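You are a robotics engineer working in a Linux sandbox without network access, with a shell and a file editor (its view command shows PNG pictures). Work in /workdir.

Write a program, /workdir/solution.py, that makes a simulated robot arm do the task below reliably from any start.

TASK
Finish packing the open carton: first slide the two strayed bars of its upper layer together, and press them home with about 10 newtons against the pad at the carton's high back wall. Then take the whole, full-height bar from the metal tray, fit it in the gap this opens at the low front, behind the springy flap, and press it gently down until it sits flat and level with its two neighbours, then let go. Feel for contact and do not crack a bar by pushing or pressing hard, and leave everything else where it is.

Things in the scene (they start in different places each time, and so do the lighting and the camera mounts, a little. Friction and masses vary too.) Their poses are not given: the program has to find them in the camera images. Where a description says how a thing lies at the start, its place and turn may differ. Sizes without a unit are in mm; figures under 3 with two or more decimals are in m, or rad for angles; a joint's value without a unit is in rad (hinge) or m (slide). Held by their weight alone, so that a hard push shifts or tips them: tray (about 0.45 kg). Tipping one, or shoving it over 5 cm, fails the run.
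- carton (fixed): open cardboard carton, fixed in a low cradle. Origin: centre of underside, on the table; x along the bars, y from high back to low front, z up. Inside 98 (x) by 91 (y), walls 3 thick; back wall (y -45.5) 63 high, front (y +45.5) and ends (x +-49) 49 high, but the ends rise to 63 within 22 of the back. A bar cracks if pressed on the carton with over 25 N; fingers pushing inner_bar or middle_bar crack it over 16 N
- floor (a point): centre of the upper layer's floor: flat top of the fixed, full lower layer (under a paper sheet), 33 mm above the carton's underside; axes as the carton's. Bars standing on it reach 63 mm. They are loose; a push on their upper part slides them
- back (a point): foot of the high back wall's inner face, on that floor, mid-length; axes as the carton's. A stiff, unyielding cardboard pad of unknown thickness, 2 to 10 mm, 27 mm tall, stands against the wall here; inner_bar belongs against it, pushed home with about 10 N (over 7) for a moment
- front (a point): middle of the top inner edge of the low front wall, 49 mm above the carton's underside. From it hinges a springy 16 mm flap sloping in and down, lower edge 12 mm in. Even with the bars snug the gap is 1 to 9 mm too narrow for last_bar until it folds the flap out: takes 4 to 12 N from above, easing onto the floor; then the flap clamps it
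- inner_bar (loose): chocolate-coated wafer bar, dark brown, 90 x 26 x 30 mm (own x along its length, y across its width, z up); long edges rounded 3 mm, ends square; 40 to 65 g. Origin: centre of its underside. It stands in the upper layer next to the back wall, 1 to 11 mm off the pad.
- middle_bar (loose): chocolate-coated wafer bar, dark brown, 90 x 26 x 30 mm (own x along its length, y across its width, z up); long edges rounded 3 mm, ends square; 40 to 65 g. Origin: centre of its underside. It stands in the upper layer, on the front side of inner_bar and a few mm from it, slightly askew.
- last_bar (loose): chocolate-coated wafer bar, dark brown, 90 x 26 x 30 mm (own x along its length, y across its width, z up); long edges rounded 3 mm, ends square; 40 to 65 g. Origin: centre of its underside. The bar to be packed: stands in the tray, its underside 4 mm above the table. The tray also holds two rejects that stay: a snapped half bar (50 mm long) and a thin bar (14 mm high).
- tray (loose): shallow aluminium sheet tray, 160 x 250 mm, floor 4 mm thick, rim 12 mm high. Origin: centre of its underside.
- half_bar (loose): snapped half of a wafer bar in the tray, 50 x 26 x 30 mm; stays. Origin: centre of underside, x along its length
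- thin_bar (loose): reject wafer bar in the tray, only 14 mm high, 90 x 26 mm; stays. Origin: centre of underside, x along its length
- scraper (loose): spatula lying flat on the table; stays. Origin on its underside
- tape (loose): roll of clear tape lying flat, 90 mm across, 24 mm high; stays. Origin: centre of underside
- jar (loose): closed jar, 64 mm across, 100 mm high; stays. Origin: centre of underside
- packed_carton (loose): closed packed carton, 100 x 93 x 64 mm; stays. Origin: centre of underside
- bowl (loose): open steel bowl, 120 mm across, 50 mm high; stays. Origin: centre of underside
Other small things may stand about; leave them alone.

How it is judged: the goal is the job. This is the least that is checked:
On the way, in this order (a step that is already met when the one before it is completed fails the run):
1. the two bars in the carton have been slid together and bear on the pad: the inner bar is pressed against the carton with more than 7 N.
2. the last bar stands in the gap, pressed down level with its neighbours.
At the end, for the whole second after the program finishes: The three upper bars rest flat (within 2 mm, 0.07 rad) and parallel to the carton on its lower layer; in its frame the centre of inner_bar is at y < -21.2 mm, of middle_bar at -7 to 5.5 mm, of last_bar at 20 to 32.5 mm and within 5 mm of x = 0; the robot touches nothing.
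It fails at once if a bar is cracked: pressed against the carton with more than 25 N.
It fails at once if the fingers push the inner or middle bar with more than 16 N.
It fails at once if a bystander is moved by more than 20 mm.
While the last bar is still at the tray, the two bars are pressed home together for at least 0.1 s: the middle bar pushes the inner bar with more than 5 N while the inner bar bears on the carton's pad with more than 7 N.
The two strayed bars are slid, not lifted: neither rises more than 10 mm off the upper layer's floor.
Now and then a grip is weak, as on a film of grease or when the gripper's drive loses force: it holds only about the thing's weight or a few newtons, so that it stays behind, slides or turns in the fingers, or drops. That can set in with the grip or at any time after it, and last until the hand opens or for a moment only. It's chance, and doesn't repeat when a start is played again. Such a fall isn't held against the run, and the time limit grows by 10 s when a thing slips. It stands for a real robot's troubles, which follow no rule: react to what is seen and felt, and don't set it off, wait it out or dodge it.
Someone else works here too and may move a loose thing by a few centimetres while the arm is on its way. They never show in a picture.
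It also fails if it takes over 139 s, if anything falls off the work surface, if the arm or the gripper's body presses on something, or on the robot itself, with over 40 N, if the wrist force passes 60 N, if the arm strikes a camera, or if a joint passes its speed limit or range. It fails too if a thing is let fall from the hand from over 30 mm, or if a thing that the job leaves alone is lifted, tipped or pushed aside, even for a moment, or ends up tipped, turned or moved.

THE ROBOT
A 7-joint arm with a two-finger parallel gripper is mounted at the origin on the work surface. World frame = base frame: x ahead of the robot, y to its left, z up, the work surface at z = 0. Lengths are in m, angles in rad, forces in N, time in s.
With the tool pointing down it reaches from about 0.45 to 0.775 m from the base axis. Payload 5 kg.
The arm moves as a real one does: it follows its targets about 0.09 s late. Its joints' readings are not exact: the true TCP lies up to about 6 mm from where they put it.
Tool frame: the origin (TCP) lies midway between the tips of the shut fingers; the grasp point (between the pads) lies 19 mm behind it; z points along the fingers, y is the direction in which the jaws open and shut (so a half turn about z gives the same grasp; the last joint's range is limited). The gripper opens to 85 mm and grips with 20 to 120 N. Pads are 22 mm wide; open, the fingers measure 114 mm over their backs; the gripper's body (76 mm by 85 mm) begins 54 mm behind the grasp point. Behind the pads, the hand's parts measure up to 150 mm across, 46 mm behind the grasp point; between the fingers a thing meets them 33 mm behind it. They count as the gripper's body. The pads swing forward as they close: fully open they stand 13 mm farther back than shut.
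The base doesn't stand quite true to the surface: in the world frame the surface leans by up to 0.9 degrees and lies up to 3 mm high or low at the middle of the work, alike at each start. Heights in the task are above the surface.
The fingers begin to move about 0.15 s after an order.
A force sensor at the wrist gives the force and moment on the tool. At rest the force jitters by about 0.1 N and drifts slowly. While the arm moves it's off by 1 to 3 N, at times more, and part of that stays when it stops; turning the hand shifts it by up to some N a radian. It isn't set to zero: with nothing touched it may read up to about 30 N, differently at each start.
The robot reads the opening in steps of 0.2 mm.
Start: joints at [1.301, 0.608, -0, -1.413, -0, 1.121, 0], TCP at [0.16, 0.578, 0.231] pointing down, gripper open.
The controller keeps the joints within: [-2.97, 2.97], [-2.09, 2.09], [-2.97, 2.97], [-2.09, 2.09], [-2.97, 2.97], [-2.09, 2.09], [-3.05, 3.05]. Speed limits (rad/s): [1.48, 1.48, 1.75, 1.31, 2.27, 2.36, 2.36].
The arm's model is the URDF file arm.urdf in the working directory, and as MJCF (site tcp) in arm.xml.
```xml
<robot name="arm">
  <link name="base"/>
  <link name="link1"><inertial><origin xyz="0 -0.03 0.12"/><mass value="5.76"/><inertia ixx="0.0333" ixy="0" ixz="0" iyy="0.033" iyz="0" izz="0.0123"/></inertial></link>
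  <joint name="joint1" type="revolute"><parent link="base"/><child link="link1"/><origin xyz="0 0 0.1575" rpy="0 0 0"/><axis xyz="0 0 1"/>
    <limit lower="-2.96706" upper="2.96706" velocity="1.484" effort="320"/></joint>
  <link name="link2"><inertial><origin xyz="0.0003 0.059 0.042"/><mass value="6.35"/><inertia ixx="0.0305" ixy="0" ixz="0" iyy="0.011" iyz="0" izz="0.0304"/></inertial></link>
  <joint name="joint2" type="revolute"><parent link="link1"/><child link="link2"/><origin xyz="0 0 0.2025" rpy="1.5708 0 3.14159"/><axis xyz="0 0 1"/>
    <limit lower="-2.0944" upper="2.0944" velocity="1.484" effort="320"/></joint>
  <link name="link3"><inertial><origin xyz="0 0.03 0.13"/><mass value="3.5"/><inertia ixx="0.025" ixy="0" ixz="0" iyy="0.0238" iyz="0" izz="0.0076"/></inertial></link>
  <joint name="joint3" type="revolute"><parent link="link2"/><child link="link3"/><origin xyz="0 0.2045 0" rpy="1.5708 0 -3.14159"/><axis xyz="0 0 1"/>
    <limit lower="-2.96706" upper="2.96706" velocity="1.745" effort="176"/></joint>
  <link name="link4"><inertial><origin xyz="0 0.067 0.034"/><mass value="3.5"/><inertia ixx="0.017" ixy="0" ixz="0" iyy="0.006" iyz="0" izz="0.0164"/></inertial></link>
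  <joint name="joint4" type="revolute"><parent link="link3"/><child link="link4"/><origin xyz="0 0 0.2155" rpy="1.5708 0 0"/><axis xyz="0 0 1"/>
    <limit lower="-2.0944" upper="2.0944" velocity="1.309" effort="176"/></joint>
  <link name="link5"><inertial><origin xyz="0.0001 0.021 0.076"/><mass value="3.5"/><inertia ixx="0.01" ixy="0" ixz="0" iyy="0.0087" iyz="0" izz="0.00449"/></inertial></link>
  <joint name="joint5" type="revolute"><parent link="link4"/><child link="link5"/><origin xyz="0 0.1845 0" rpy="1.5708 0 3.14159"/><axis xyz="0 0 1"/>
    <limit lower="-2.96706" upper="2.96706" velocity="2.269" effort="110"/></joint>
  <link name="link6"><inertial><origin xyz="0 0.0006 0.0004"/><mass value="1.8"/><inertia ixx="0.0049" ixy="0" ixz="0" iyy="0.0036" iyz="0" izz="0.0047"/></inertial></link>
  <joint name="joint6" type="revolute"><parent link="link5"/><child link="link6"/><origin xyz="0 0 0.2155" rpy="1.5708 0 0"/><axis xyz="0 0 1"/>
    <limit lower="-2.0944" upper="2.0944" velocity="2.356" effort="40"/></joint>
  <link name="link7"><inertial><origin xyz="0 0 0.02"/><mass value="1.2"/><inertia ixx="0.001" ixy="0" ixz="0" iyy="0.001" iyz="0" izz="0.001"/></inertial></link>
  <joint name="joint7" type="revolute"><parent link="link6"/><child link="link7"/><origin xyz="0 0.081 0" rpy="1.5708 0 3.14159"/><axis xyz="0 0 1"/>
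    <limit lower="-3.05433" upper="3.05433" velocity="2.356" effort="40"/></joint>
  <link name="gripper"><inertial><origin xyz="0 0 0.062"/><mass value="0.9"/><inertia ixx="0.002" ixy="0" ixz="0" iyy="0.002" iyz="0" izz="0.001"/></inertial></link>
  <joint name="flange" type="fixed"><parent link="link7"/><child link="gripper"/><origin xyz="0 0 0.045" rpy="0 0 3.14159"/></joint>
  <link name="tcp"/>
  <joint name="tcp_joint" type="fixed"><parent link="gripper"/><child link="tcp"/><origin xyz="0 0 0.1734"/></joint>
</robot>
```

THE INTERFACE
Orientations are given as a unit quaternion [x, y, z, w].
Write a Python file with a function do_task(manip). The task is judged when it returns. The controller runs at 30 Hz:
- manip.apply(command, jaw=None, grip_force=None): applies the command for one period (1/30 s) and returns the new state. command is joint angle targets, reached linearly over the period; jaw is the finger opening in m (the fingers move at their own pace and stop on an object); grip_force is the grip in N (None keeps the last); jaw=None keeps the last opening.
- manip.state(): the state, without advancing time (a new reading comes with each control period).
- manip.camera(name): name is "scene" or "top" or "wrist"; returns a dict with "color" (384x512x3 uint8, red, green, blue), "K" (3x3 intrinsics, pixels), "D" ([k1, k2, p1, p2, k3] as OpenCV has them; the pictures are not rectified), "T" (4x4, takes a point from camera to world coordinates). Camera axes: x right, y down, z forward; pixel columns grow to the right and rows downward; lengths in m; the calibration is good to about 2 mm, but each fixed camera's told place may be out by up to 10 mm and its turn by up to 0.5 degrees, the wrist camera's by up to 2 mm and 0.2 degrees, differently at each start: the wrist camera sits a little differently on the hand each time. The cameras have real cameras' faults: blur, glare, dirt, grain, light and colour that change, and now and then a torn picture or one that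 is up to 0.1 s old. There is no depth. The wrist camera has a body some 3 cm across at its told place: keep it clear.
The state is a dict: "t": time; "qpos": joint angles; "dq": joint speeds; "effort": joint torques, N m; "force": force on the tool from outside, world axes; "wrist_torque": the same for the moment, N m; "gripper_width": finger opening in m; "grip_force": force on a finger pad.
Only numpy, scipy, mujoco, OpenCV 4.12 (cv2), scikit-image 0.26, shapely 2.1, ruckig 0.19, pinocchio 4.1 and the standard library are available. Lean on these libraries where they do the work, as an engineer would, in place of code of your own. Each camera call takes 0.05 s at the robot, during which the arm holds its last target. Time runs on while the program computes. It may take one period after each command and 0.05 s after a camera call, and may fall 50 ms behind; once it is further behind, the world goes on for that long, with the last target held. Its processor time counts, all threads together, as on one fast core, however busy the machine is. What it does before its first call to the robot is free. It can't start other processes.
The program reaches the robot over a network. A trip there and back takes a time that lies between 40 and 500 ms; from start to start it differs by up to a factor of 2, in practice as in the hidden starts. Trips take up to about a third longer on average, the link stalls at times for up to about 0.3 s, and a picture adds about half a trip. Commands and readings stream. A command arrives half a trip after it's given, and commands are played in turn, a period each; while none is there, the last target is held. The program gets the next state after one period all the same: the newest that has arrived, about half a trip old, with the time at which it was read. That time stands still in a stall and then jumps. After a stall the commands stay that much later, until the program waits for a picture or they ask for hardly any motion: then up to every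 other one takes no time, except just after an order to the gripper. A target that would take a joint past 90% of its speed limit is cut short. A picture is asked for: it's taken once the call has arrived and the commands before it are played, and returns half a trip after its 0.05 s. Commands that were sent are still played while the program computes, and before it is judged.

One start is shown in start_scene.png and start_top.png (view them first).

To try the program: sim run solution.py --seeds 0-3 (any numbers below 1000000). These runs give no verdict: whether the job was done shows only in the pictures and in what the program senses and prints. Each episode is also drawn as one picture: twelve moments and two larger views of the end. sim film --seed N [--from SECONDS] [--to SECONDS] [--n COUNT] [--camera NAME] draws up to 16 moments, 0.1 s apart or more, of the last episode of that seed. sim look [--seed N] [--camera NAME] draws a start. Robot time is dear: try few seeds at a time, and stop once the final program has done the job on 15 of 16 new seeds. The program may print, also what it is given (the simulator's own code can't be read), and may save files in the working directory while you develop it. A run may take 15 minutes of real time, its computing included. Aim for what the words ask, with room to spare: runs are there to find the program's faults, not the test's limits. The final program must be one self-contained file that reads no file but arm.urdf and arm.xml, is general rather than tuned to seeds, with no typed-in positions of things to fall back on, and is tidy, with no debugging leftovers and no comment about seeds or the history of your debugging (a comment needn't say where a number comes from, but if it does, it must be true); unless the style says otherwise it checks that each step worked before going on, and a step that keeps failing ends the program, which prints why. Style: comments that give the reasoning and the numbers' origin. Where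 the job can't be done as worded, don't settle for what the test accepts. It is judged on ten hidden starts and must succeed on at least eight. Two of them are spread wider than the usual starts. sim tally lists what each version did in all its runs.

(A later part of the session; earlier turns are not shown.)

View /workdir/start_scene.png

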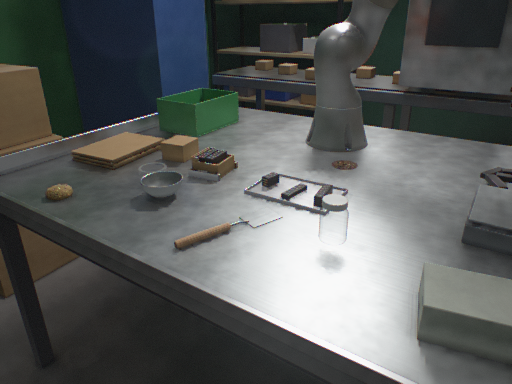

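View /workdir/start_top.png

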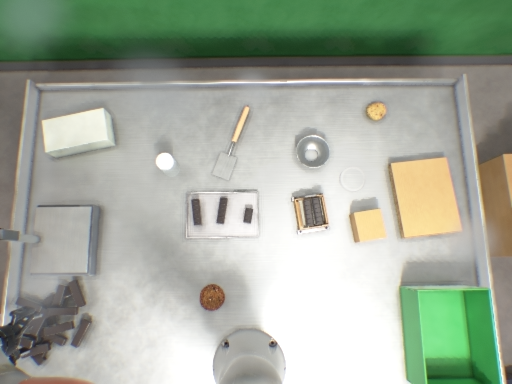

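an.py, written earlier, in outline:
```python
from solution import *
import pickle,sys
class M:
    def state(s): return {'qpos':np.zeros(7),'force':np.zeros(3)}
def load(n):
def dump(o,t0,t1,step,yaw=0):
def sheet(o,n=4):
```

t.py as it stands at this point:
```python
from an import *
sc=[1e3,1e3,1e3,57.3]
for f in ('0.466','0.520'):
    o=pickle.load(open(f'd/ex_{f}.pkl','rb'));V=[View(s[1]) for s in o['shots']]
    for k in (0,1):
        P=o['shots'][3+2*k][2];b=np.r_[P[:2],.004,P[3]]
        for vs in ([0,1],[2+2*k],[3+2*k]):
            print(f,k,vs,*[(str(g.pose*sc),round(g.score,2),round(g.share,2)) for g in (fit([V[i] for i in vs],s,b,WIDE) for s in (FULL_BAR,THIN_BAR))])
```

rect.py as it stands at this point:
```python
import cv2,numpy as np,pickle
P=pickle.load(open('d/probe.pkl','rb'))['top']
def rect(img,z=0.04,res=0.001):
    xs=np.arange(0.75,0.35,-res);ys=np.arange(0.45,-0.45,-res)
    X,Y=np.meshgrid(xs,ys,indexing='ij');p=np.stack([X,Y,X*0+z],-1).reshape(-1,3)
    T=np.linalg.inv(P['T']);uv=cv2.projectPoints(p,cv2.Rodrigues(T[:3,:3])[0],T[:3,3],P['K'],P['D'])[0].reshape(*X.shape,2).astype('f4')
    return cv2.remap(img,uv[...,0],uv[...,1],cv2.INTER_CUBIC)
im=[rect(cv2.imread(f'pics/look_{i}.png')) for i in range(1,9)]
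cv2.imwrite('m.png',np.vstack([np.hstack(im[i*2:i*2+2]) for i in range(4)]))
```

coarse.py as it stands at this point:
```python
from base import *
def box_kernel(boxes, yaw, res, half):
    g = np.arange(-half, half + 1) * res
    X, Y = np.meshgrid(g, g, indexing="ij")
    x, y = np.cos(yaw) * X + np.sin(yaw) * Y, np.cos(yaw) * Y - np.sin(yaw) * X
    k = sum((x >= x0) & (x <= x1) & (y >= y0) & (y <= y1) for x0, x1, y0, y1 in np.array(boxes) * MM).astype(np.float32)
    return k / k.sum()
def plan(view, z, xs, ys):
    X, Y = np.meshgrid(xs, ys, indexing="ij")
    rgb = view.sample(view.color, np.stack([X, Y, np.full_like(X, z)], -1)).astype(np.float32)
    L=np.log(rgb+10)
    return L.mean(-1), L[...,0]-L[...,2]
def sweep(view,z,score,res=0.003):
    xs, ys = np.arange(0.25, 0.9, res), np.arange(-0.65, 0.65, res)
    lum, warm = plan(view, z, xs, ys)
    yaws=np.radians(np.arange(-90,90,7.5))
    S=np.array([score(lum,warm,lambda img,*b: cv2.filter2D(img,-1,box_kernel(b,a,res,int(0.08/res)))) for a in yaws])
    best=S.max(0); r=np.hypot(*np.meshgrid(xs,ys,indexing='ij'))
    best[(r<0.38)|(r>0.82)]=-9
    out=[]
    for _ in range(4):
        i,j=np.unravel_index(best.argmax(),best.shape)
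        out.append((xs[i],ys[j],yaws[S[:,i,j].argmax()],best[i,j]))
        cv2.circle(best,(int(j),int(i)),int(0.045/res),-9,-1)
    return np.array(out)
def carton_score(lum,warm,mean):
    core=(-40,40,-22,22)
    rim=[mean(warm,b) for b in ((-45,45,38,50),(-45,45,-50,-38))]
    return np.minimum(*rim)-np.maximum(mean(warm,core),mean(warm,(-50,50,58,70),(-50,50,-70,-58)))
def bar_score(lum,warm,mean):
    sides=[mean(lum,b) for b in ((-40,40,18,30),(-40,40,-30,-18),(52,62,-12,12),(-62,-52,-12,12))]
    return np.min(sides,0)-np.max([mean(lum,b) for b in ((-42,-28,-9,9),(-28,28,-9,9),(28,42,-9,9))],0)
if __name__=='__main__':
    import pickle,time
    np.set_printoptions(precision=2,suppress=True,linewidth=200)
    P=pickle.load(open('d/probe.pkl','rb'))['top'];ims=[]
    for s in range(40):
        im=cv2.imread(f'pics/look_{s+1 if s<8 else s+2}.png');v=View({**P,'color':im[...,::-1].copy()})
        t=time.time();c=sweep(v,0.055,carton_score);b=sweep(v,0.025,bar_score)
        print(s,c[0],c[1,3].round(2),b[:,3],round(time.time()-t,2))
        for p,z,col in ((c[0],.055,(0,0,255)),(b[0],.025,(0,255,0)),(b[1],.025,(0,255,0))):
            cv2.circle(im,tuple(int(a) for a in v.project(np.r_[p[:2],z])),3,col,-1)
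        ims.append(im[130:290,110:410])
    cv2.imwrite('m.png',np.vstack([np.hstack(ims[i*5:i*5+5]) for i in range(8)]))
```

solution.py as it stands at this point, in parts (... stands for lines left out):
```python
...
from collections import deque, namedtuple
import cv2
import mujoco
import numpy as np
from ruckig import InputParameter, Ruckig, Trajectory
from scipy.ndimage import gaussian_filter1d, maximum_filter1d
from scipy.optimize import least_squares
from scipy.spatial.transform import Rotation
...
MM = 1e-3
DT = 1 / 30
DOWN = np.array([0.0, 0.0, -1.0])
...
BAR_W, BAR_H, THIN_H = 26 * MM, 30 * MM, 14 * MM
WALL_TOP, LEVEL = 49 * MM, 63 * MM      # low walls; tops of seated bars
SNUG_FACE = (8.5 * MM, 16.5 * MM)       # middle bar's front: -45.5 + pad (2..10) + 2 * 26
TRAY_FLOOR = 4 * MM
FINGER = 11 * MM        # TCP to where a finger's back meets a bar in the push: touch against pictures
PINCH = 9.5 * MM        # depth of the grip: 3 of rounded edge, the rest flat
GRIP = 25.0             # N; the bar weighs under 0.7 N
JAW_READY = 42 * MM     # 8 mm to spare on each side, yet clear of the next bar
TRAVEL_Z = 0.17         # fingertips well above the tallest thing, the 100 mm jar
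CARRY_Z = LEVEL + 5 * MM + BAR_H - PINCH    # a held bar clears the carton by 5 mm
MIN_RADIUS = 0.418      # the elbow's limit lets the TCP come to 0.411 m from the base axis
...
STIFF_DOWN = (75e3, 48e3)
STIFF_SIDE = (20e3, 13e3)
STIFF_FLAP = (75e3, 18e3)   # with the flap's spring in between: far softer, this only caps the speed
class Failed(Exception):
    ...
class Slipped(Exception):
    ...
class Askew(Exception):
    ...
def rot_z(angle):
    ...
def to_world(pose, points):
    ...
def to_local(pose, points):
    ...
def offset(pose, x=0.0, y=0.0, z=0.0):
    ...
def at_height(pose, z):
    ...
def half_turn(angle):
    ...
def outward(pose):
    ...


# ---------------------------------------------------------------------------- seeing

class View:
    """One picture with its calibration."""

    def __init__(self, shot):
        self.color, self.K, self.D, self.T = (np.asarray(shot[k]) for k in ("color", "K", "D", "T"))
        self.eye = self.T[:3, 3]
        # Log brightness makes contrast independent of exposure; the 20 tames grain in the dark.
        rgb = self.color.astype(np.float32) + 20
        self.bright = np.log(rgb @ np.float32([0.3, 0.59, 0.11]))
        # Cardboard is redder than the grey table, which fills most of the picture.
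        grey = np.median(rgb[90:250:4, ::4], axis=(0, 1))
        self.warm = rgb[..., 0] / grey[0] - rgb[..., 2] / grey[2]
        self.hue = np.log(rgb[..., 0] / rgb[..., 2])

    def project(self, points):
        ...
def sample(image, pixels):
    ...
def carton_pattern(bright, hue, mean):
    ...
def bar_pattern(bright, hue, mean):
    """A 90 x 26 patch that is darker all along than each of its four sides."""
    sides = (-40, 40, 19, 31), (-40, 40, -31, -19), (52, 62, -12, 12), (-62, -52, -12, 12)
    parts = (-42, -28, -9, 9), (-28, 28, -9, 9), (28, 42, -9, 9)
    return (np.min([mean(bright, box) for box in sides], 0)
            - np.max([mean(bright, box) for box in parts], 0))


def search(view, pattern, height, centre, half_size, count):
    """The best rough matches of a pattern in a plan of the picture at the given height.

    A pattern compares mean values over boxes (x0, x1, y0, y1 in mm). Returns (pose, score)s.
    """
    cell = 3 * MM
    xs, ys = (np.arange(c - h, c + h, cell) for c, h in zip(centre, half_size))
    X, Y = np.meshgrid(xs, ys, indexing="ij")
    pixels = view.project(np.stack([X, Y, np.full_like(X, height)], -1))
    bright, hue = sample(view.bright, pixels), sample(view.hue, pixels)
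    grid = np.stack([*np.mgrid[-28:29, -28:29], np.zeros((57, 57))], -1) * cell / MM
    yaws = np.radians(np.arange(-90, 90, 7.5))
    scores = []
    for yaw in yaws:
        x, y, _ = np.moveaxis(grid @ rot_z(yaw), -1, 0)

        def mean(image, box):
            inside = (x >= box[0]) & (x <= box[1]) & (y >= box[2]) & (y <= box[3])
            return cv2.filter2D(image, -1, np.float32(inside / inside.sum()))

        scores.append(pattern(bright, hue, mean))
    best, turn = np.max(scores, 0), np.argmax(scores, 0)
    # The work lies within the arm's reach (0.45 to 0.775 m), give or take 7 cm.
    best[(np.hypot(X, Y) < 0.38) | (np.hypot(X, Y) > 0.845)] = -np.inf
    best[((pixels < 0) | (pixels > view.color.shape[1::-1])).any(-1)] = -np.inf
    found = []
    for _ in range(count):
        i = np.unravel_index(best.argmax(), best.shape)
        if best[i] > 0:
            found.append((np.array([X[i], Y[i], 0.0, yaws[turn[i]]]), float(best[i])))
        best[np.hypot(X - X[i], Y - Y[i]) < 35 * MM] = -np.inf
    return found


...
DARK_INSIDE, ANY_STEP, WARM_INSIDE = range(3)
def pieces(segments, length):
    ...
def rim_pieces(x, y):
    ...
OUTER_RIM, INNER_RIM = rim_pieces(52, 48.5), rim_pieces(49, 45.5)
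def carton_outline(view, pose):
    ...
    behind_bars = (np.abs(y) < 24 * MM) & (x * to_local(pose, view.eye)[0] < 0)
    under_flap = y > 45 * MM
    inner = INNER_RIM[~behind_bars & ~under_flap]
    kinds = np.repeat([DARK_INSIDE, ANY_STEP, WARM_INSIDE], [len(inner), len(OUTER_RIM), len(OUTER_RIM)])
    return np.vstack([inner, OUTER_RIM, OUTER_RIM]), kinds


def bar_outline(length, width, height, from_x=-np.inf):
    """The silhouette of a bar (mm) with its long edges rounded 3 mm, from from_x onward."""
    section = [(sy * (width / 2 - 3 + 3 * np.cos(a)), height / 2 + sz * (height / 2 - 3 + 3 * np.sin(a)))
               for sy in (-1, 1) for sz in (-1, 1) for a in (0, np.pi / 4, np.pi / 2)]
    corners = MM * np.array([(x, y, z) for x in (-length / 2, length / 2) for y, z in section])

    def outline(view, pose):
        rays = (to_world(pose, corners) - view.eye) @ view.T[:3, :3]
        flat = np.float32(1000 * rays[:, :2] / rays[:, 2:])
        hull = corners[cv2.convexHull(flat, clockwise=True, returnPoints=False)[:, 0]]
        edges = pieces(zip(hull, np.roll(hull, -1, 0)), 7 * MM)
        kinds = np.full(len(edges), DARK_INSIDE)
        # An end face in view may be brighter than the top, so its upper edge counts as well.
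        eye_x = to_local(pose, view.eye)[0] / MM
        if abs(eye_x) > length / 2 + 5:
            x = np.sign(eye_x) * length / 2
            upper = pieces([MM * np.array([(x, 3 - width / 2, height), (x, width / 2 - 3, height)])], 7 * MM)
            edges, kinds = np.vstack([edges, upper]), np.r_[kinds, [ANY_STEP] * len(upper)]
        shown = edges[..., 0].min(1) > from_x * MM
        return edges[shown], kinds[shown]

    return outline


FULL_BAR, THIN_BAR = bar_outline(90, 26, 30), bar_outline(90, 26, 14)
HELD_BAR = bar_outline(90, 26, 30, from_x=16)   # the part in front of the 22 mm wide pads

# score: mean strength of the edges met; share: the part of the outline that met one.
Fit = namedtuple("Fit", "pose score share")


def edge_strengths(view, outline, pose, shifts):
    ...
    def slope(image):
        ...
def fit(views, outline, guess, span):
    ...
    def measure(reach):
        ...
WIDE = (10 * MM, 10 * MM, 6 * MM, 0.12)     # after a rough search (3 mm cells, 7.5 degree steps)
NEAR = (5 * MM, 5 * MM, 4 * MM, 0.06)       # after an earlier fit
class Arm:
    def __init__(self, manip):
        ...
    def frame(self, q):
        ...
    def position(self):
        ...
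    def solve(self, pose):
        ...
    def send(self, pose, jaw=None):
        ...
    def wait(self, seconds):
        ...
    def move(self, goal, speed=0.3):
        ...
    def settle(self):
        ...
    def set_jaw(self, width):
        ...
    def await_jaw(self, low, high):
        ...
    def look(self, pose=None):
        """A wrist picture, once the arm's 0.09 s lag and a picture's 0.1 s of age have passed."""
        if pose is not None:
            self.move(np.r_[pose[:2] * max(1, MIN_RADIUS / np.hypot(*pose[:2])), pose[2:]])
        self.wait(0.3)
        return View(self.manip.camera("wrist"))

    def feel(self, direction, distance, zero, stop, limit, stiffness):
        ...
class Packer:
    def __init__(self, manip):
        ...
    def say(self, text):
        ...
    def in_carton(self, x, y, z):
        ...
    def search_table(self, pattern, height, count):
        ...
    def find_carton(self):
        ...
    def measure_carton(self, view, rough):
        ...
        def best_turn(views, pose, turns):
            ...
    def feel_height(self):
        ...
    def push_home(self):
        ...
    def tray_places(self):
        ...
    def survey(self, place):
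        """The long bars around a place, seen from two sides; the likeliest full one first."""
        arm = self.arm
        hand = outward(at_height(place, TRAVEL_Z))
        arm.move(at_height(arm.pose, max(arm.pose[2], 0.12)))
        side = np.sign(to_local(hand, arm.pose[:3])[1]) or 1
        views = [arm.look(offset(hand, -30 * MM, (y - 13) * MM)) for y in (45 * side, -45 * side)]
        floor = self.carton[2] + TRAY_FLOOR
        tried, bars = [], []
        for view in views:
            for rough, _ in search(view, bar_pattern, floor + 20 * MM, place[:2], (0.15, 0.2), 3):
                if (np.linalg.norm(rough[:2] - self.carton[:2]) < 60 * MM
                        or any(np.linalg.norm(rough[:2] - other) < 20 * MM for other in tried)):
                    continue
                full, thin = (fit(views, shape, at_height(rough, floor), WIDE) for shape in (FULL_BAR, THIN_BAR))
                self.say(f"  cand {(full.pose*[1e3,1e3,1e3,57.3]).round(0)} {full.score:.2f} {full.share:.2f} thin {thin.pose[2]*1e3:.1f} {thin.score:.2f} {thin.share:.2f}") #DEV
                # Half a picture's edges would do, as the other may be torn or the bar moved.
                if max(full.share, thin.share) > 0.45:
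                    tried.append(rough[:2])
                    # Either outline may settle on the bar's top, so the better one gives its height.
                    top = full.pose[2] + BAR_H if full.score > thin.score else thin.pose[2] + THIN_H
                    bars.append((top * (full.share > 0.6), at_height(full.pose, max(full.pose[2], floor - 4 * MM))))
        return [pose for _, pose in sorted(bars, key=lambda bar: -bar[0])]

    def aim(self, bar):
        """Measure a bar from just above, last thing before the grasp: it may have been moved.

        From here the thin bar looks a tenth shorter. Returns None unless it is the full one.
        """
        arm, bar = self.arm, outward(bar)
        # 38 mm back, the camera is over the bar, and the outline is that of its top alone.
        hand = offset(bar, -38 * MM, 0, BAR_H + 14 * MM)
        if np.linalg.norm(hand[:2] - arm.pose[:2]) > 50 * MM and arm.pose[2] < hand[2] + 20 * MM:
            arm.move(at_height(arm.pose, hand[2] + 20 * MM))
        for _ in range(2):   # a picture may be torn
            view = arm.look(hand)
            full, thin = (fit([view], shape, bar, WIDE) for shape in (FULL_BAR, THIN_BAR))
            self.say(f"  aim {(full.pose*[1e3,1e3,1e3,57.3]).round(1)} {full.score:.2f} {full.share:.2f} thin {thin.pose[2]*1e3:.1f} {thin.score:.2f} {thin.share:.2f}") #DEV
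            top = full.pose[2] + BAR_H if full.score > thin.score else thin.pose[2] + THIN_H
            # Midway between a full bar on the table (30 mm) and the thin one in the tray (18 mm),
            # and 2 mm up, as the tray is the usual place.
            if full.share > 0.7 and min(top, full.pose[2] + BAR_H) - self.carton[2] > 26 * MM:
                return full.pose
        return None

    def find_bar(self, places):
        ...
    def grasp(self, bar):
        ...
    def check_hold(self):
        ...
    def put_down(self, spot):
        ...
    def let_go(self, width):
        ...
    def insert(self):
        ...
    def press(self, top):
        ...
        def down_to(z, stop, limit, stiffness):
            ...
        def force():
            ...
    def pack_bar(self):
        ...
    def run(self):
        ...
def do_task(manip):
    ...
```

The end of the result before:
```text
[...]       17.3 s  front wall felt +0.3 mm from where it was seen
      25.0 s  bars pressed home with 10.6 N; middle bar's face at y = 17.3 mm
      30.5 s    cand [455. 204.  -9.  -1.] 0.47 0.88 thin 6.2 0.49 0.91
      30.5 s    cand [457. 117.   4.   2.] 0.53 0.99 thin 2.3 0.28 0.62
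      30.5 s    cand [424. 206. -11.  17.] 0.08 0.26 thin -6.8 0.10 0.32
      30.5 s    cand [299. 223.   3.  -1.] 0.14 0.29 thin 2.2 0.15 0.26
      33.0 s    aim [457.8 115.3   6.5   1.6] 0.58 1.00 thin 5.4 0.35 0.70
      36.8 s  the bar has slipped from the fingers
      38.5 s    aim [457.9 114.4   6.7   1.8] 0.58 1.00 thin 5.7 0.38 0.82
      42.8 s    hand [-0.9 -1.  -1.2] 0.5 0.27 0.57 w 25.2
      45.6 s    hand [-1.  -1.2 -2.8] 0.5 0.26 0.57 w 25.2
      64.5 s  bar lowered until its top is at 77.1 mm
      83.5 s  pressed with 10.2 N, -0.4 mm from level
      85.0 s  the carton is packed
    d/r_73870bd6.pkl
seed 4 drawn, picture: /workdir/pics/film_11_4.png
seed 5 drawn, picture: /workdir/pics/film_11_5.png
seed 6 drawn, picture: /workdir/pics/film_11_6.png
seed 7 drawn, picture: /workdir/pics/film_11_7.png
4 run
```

```bash
cd /workdir; cat > t.py <<'E'
from an import *
def tcp(v,o,t):
    i=np.searchsorted(o['t'],t)-1;p,R=A.frame(o['log'][i,1:8]);return np.r_[p,np.arctan2(R[1,0],R[0,0])]
ims=[]
for n,idx in (('a2c683de',(7,8)),('adb1a8f4',(11,12)),('6516e483',(7,8)),('73870bd6',(8,9))):
    o=load(n)
    for i in idx:
        v=View(o['shots'][i][2]);P=offset(tcp(v,o,o['shots'][i][1]),z=PINCH-BAR_H);g=fit([v],HELD_BAR,P,NEAR)
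        im=cv2.resize(((v.color[...,::-1]/255.)**.6*255).astype('u1'),None,fx=4,fy=4,interpolation=cv2.INTER_CUBIC)
        for a in v.project(to_world(g.pose,HELD_BAR(v,g.pose)[0].mean(1))): cv2.circle(im,tuple(np.rint(a*4+1.5).astype(int)),2,(0,255,0),-1)
        ims.append(im[560:1100,960:1420]);print(to_local(P,g.pose[:3])*1e3)
cv2.imwrite('m2.png',np.vstack([np.hstack(ims[:4]),np.hstack(ims[4:])]))
o=load('adb1a8f4');o['shots']=[0]+o['shots'][4:12];sheet(o)
E
python t.py
```

View /workdir/m.png

View /workdir/m2.png

```text
[-0.81 -1.99 -3.21]
[-0.65 -1.98 -4.3 ]
[-0.64 -2.7  -4.38]
[-0.75 -2.85 -4.83]
[-0.05 -2.15 -3.84]
[-0.04 -2.15 -3.71]
[-0.88 -0.99 -1.19]
[-0.95 -1.23 -2.76]
```

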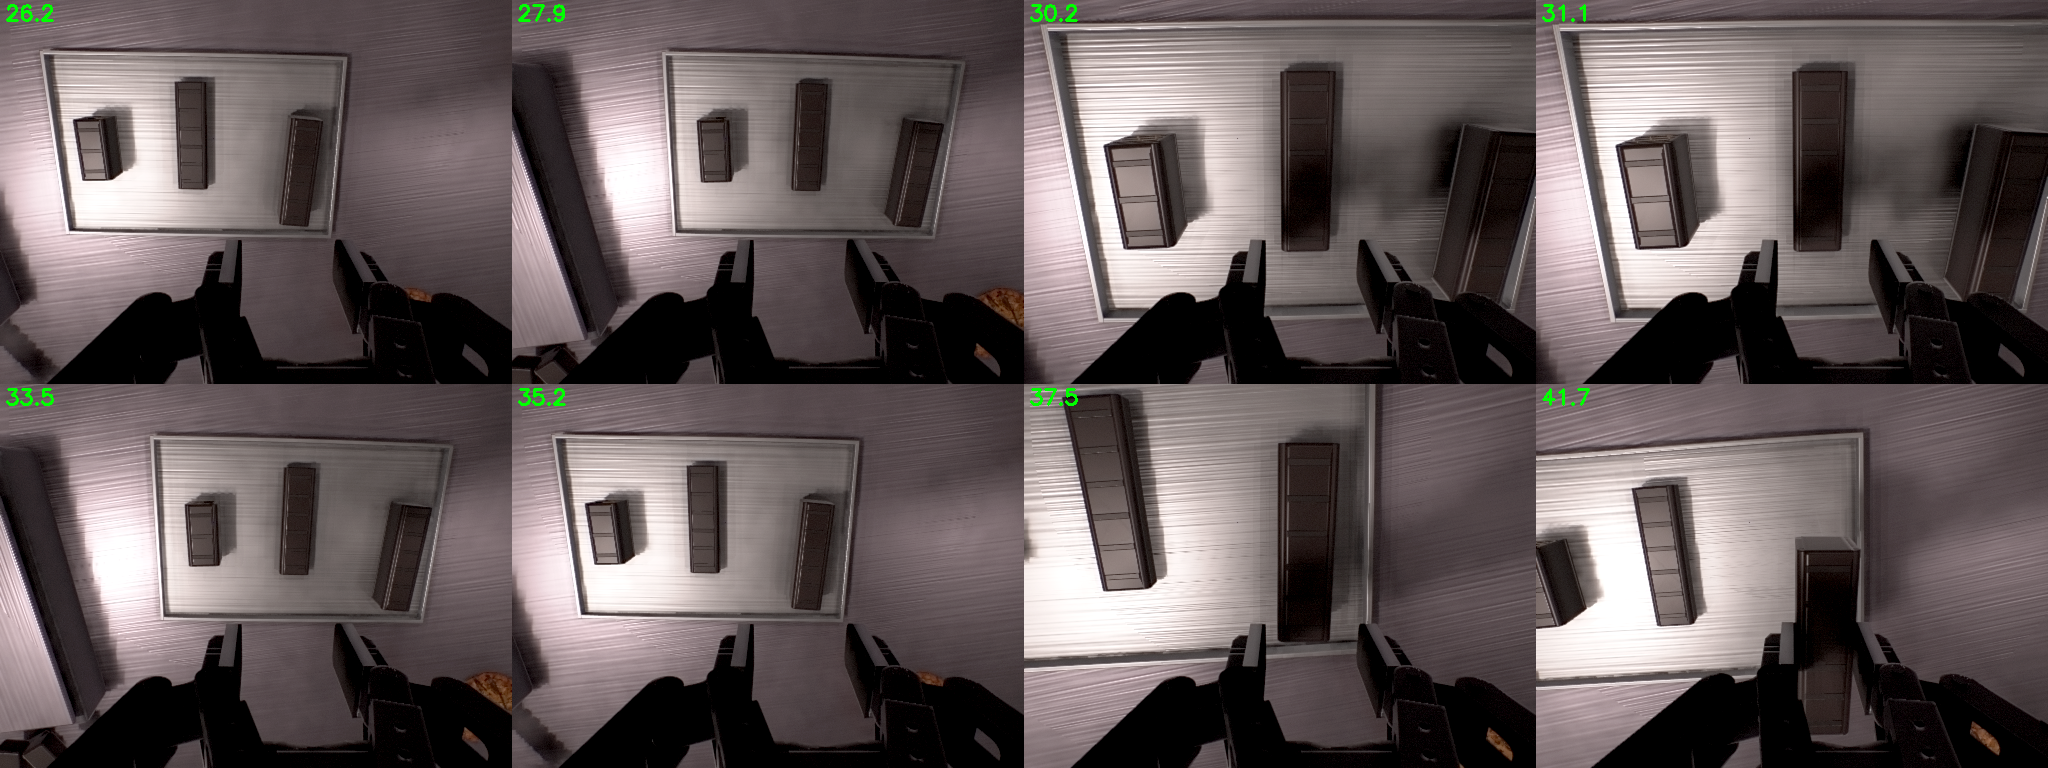

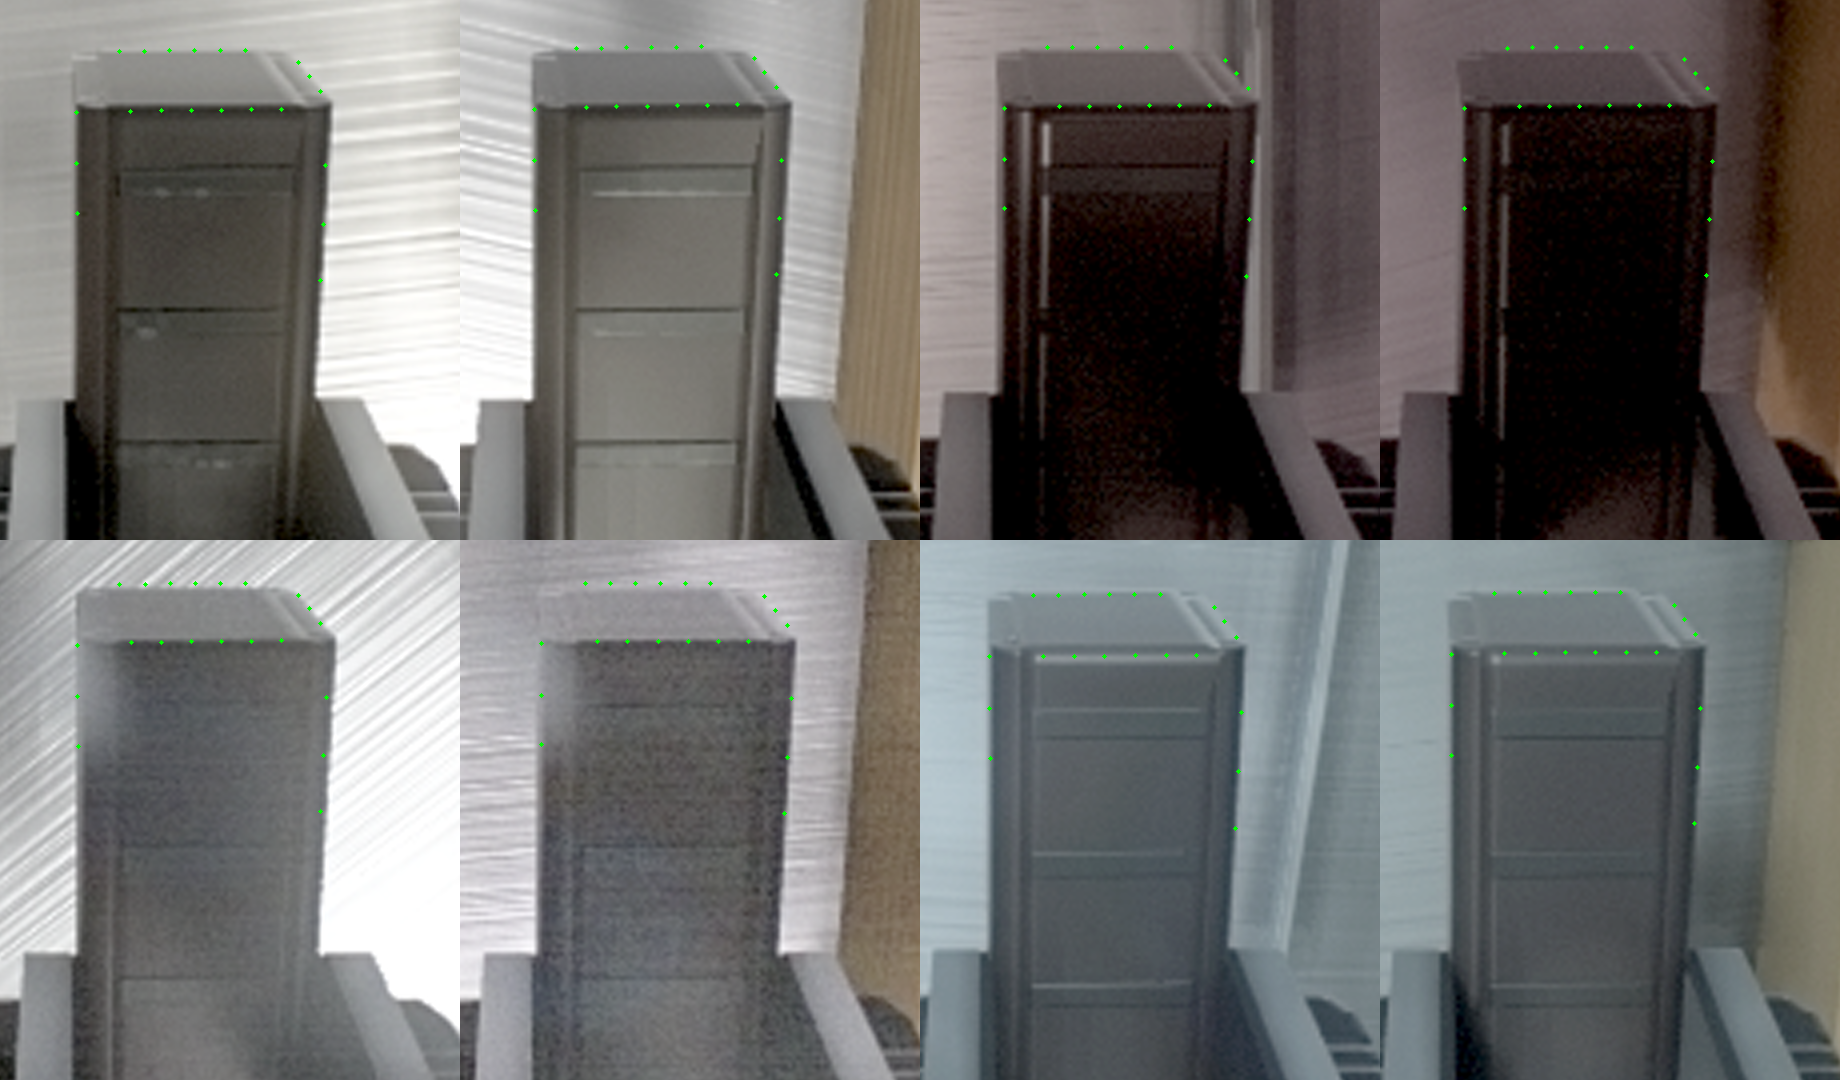

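```bash
cd /workdir; python - <<'E'
s=open('solution.py').read()
def R(a,b):
    global s
    assert s.count(a)==1,(a,s.count(a)); s=s.replace(a,b)
R('''    """A 90 x 26 patch that is darker all along than each of its four sides."""''','''    """A 90 x 26 patch darker all along than its four sides, of which one may be in shadow."""''')
R('''    return (np.min([mean(bright, box) for box in sides], 0)
            - np.max([mean(bright, box) for box in parts], 0))''','''    two_darkest = np.sort([mean(bright, box) for box in sides], 0)[:2]
    return two_darkest.mean(0) - np.max([mean(bright, box) for box in parts], 0)''')
R('''    def __init__(self, shot):
''','''    def __init__(self, shot, clear_rows=None):
''')
R('''        self.eye = self.T[:3, 3]
''','''        self.eye = self.T[:3, 3]
        self.clear = (self.color.shape[1], clear_rows or self.color.shape[0])   # not hidden by the hand
''')
R("(pixels > view.color.shape[1::-1])","(pixels > view.clear)")
R('View(self.manip.camera("wrist"))','View(self.manip.camera("wrist"), clear_rows=235)   # the fingertips begin at row 240')
R("def bar_outline(length, width, height, from_x=-np.inf):","def bar_outline(length, width, height, held=False):")
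R("rounded 3 mm, from from_x onward.","rounded 3 mm.")
R('''        shown = edges[..., 0].min(1) > from_x * MM
        return edges[shown], kinds[shown]
''','''        if held:   # what the fingers leave in view: the part before the pads, and the far end's middle
            x, y, _ = edges.mean(1).T / MM
            shown = (x > 19) | ((x < 1 - length / 2) & (np.abs(y) < 8))
            edges, kinds = edges[shown], kinds[shown]
        return edges, kinds
''')
R("HELD_BAR = bar_outline(90, 26, 30, from_x=16)   # the part in front of the 22 mm wide pads","HELD_BAR = bar_outline(90, 26, 30, held=True)")
R("place[:2], (0.15, 0.2), 3)","place[:2], (0.15, 0.2), 4)")
R("full.share > 0.7 and","full.share > 0.75 and")
open('solution.py','w').write(s)
E
cat > t.py <<'E'
from an import *
import glob
def tcp(o,t):
    i=np.searchsorted(o['t'],t)-1;p,R=A.frame(o['log'][i,1:8]);return np.r_[p,np.arctan2(R[1,0],R[0,0])],o['w'][i]
for f in glob.glob('d/r_*'):
    o=load(f[4:-4]);print(f)
    for n,t,s in o['shots'][4:]:
        P,w=tcp(o,t);v=View(s,235)
        if 24<w<27:
            P=offset(P,z=PINCH-BAR_H);g=fit([v],HELD_BAR,P,NEAR);print('  hand',to_local(P,g.pose[:3])*1e3,round(g.share,2))
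        elif P[2]>.16:
            print('  ',[(int(p[0]*1e3),int(p[1]*1e3),round(c,2)) for p,c in search(v,bar_pattern,.024,offset(P,.03)[:2],(.15,.2),4)])
P=pickle.load(open('d/probe.pkl','rb'))['top']
for s in range(70):
    im=cv2.imread(f'pics/look_{s+1 if s<8 else s+2}.png');v=View({**P,'color':im[...,::-1].copy()})
    c=search(v,carton_pattern,.055,(.56,0),(.3,.6),1)[0][0]
    b=[x for x in search(v,bar_pattern,.025,(.56,0),(.3,.6),5) if np.linalg.norm(x[0][:2]-c[:2])>.1]
    if np.linalg.norm(b[0][0][:2]-b[1][0][:2])>.2 or not -.1<b[0][0][1]<.42: print(s,[(x[0][:2],round(x[1],2)) for x in b])
E
python t.py
```

```text
d/r_05c14897.pkl
   [(520, 274, 0.44), (511, 382, 0.41), (502, 190, 0.35), (538, 196, 0.31)]
   [(494, 203, 0.86), (530, 275, 0.43), (536, 197, 0.31), (449, 197, 0.23)]
  hand [ 0.05 -0.05 -0.24] 0.81
  hand [ 0.   -0.19 -0.84] 0.72
d/r_73870bd6.pkl
   [(452, 201, 0.76), (458, 117, 0.69), (416, 213, 0.22), (413, 114, 0.19)]
   [(452, 203, 0.76), (458, 116, 0.64), (410, 188, 0.21), (410, 125, 0.16)]
  hand [-0.97 -1.07 -1.81] 0.69
  hand [-0.75 -1.12 -1.44] 0.69
d/r_1996eaa0.pkl
   [(520, 43, 0.85), (511, 133, 0.48), (493, -49, 0.15), (565, 31, 0.15)]
   [(517, 46, 0.87), (517, 130, 0.66), (568, 31, 0.19), (604, 61, 0.11)]
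  hand [-0.44 -1.8   2.26] 0.79
  hand [-0.56 -1.62  2.47] 0.69
d/r_d4d0332d.pkl
   [(442, 136, 0.73), (442, 304, 0.67), (475, 319, 0.22), (439, 220, 0.2)]
   [(443, 311, 0.84), (437, 140, 0.73), (485, 302, 0.21), (437, 221, 0.14)]
  hand [-0.35 -2.41  0.08] 0.93
  hand [0.32 0.61 0.92] 0.88
d/r_be27b424.pkl
   [(561, 82, 0.71), (555, 7, 0.58), (570, 187, 0.46), (606, -175, 0.13)]
   [(560, 88, 0.77), (554, 10, 0.55), (569, 178, 0.18), (509, 106, 0.09)]
  hand [ 0.6  -1.71  1.13] 0.83
  hand [ 0.51 -1.75  1.15] 0.69
d/r_adb1a8f4.pkl
   [(453, 306, 0.86), (414, 225, 0.64), (471, 399, 0.29), (495, 294, 0.24)]
   [(453, 314, 0.84), (414, 227, 0.49), (486, 530, 0.36), (420, 536, 0.33)]
   [(453, 314, 0.83), (414, 227, 0.49), (489, 530, 0.35), (417, 536, 0.33)]
   [(453, 306, 0.86), (414, 225, 0.65), (471, 399, 0.29), (495, 294, 0.25)]
  hand [-0.33 -2.12 -1.21] 0.69
  hand [ 0.31 -2.19 -0.45] 0.62
d/r_6516e483.pkl
   [(480, 215, 0.57), (501, 125, 0.44), (534, 137, 0.27), (528, 194, 0.25)]
   [(492, 133, 0.85), (489, 211, 0.65), (525, 202, 0.26), (513, 169, 0.23)]
  hand [ 0.14 -1.89 -0.4 ] 0.79
  hand [-0.17 -2.29 -0.73] 0.69
d/r_a2c683de.pkl
   [(581, 99, 0.99), (590, 171, 0.81), (560, 18, 0.18), (566, -122, 0.15)]
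   [(594, 177, 0.98), (582, 102, 0.95), (627, 96, 0.13), (642, 168, 0.12)]
  hand [-0.36 -1.63 -0.62] 0.79
  hand [-0.29 -1.37 -0.38] 0.79
3 [(array([0.54, 0.01]), 0.83), (array([0.26, 0.57]), 0.5), (array([0.54, 0.09]), 0.48), (array([ 0.42, -0.6 ]), 0.29), (array([ 0.81, -0.19]), 0.25)]
22 [(array([ 0.84, -0.01]), 0.34), (array([0.45, 0.1 ]), 0.31), (array([0.48, 0.5 ]), 0.24), (array([0.8 , 0.01]), 0.21), (array([ 0.41, -0.6 ]), 0.2)]
```

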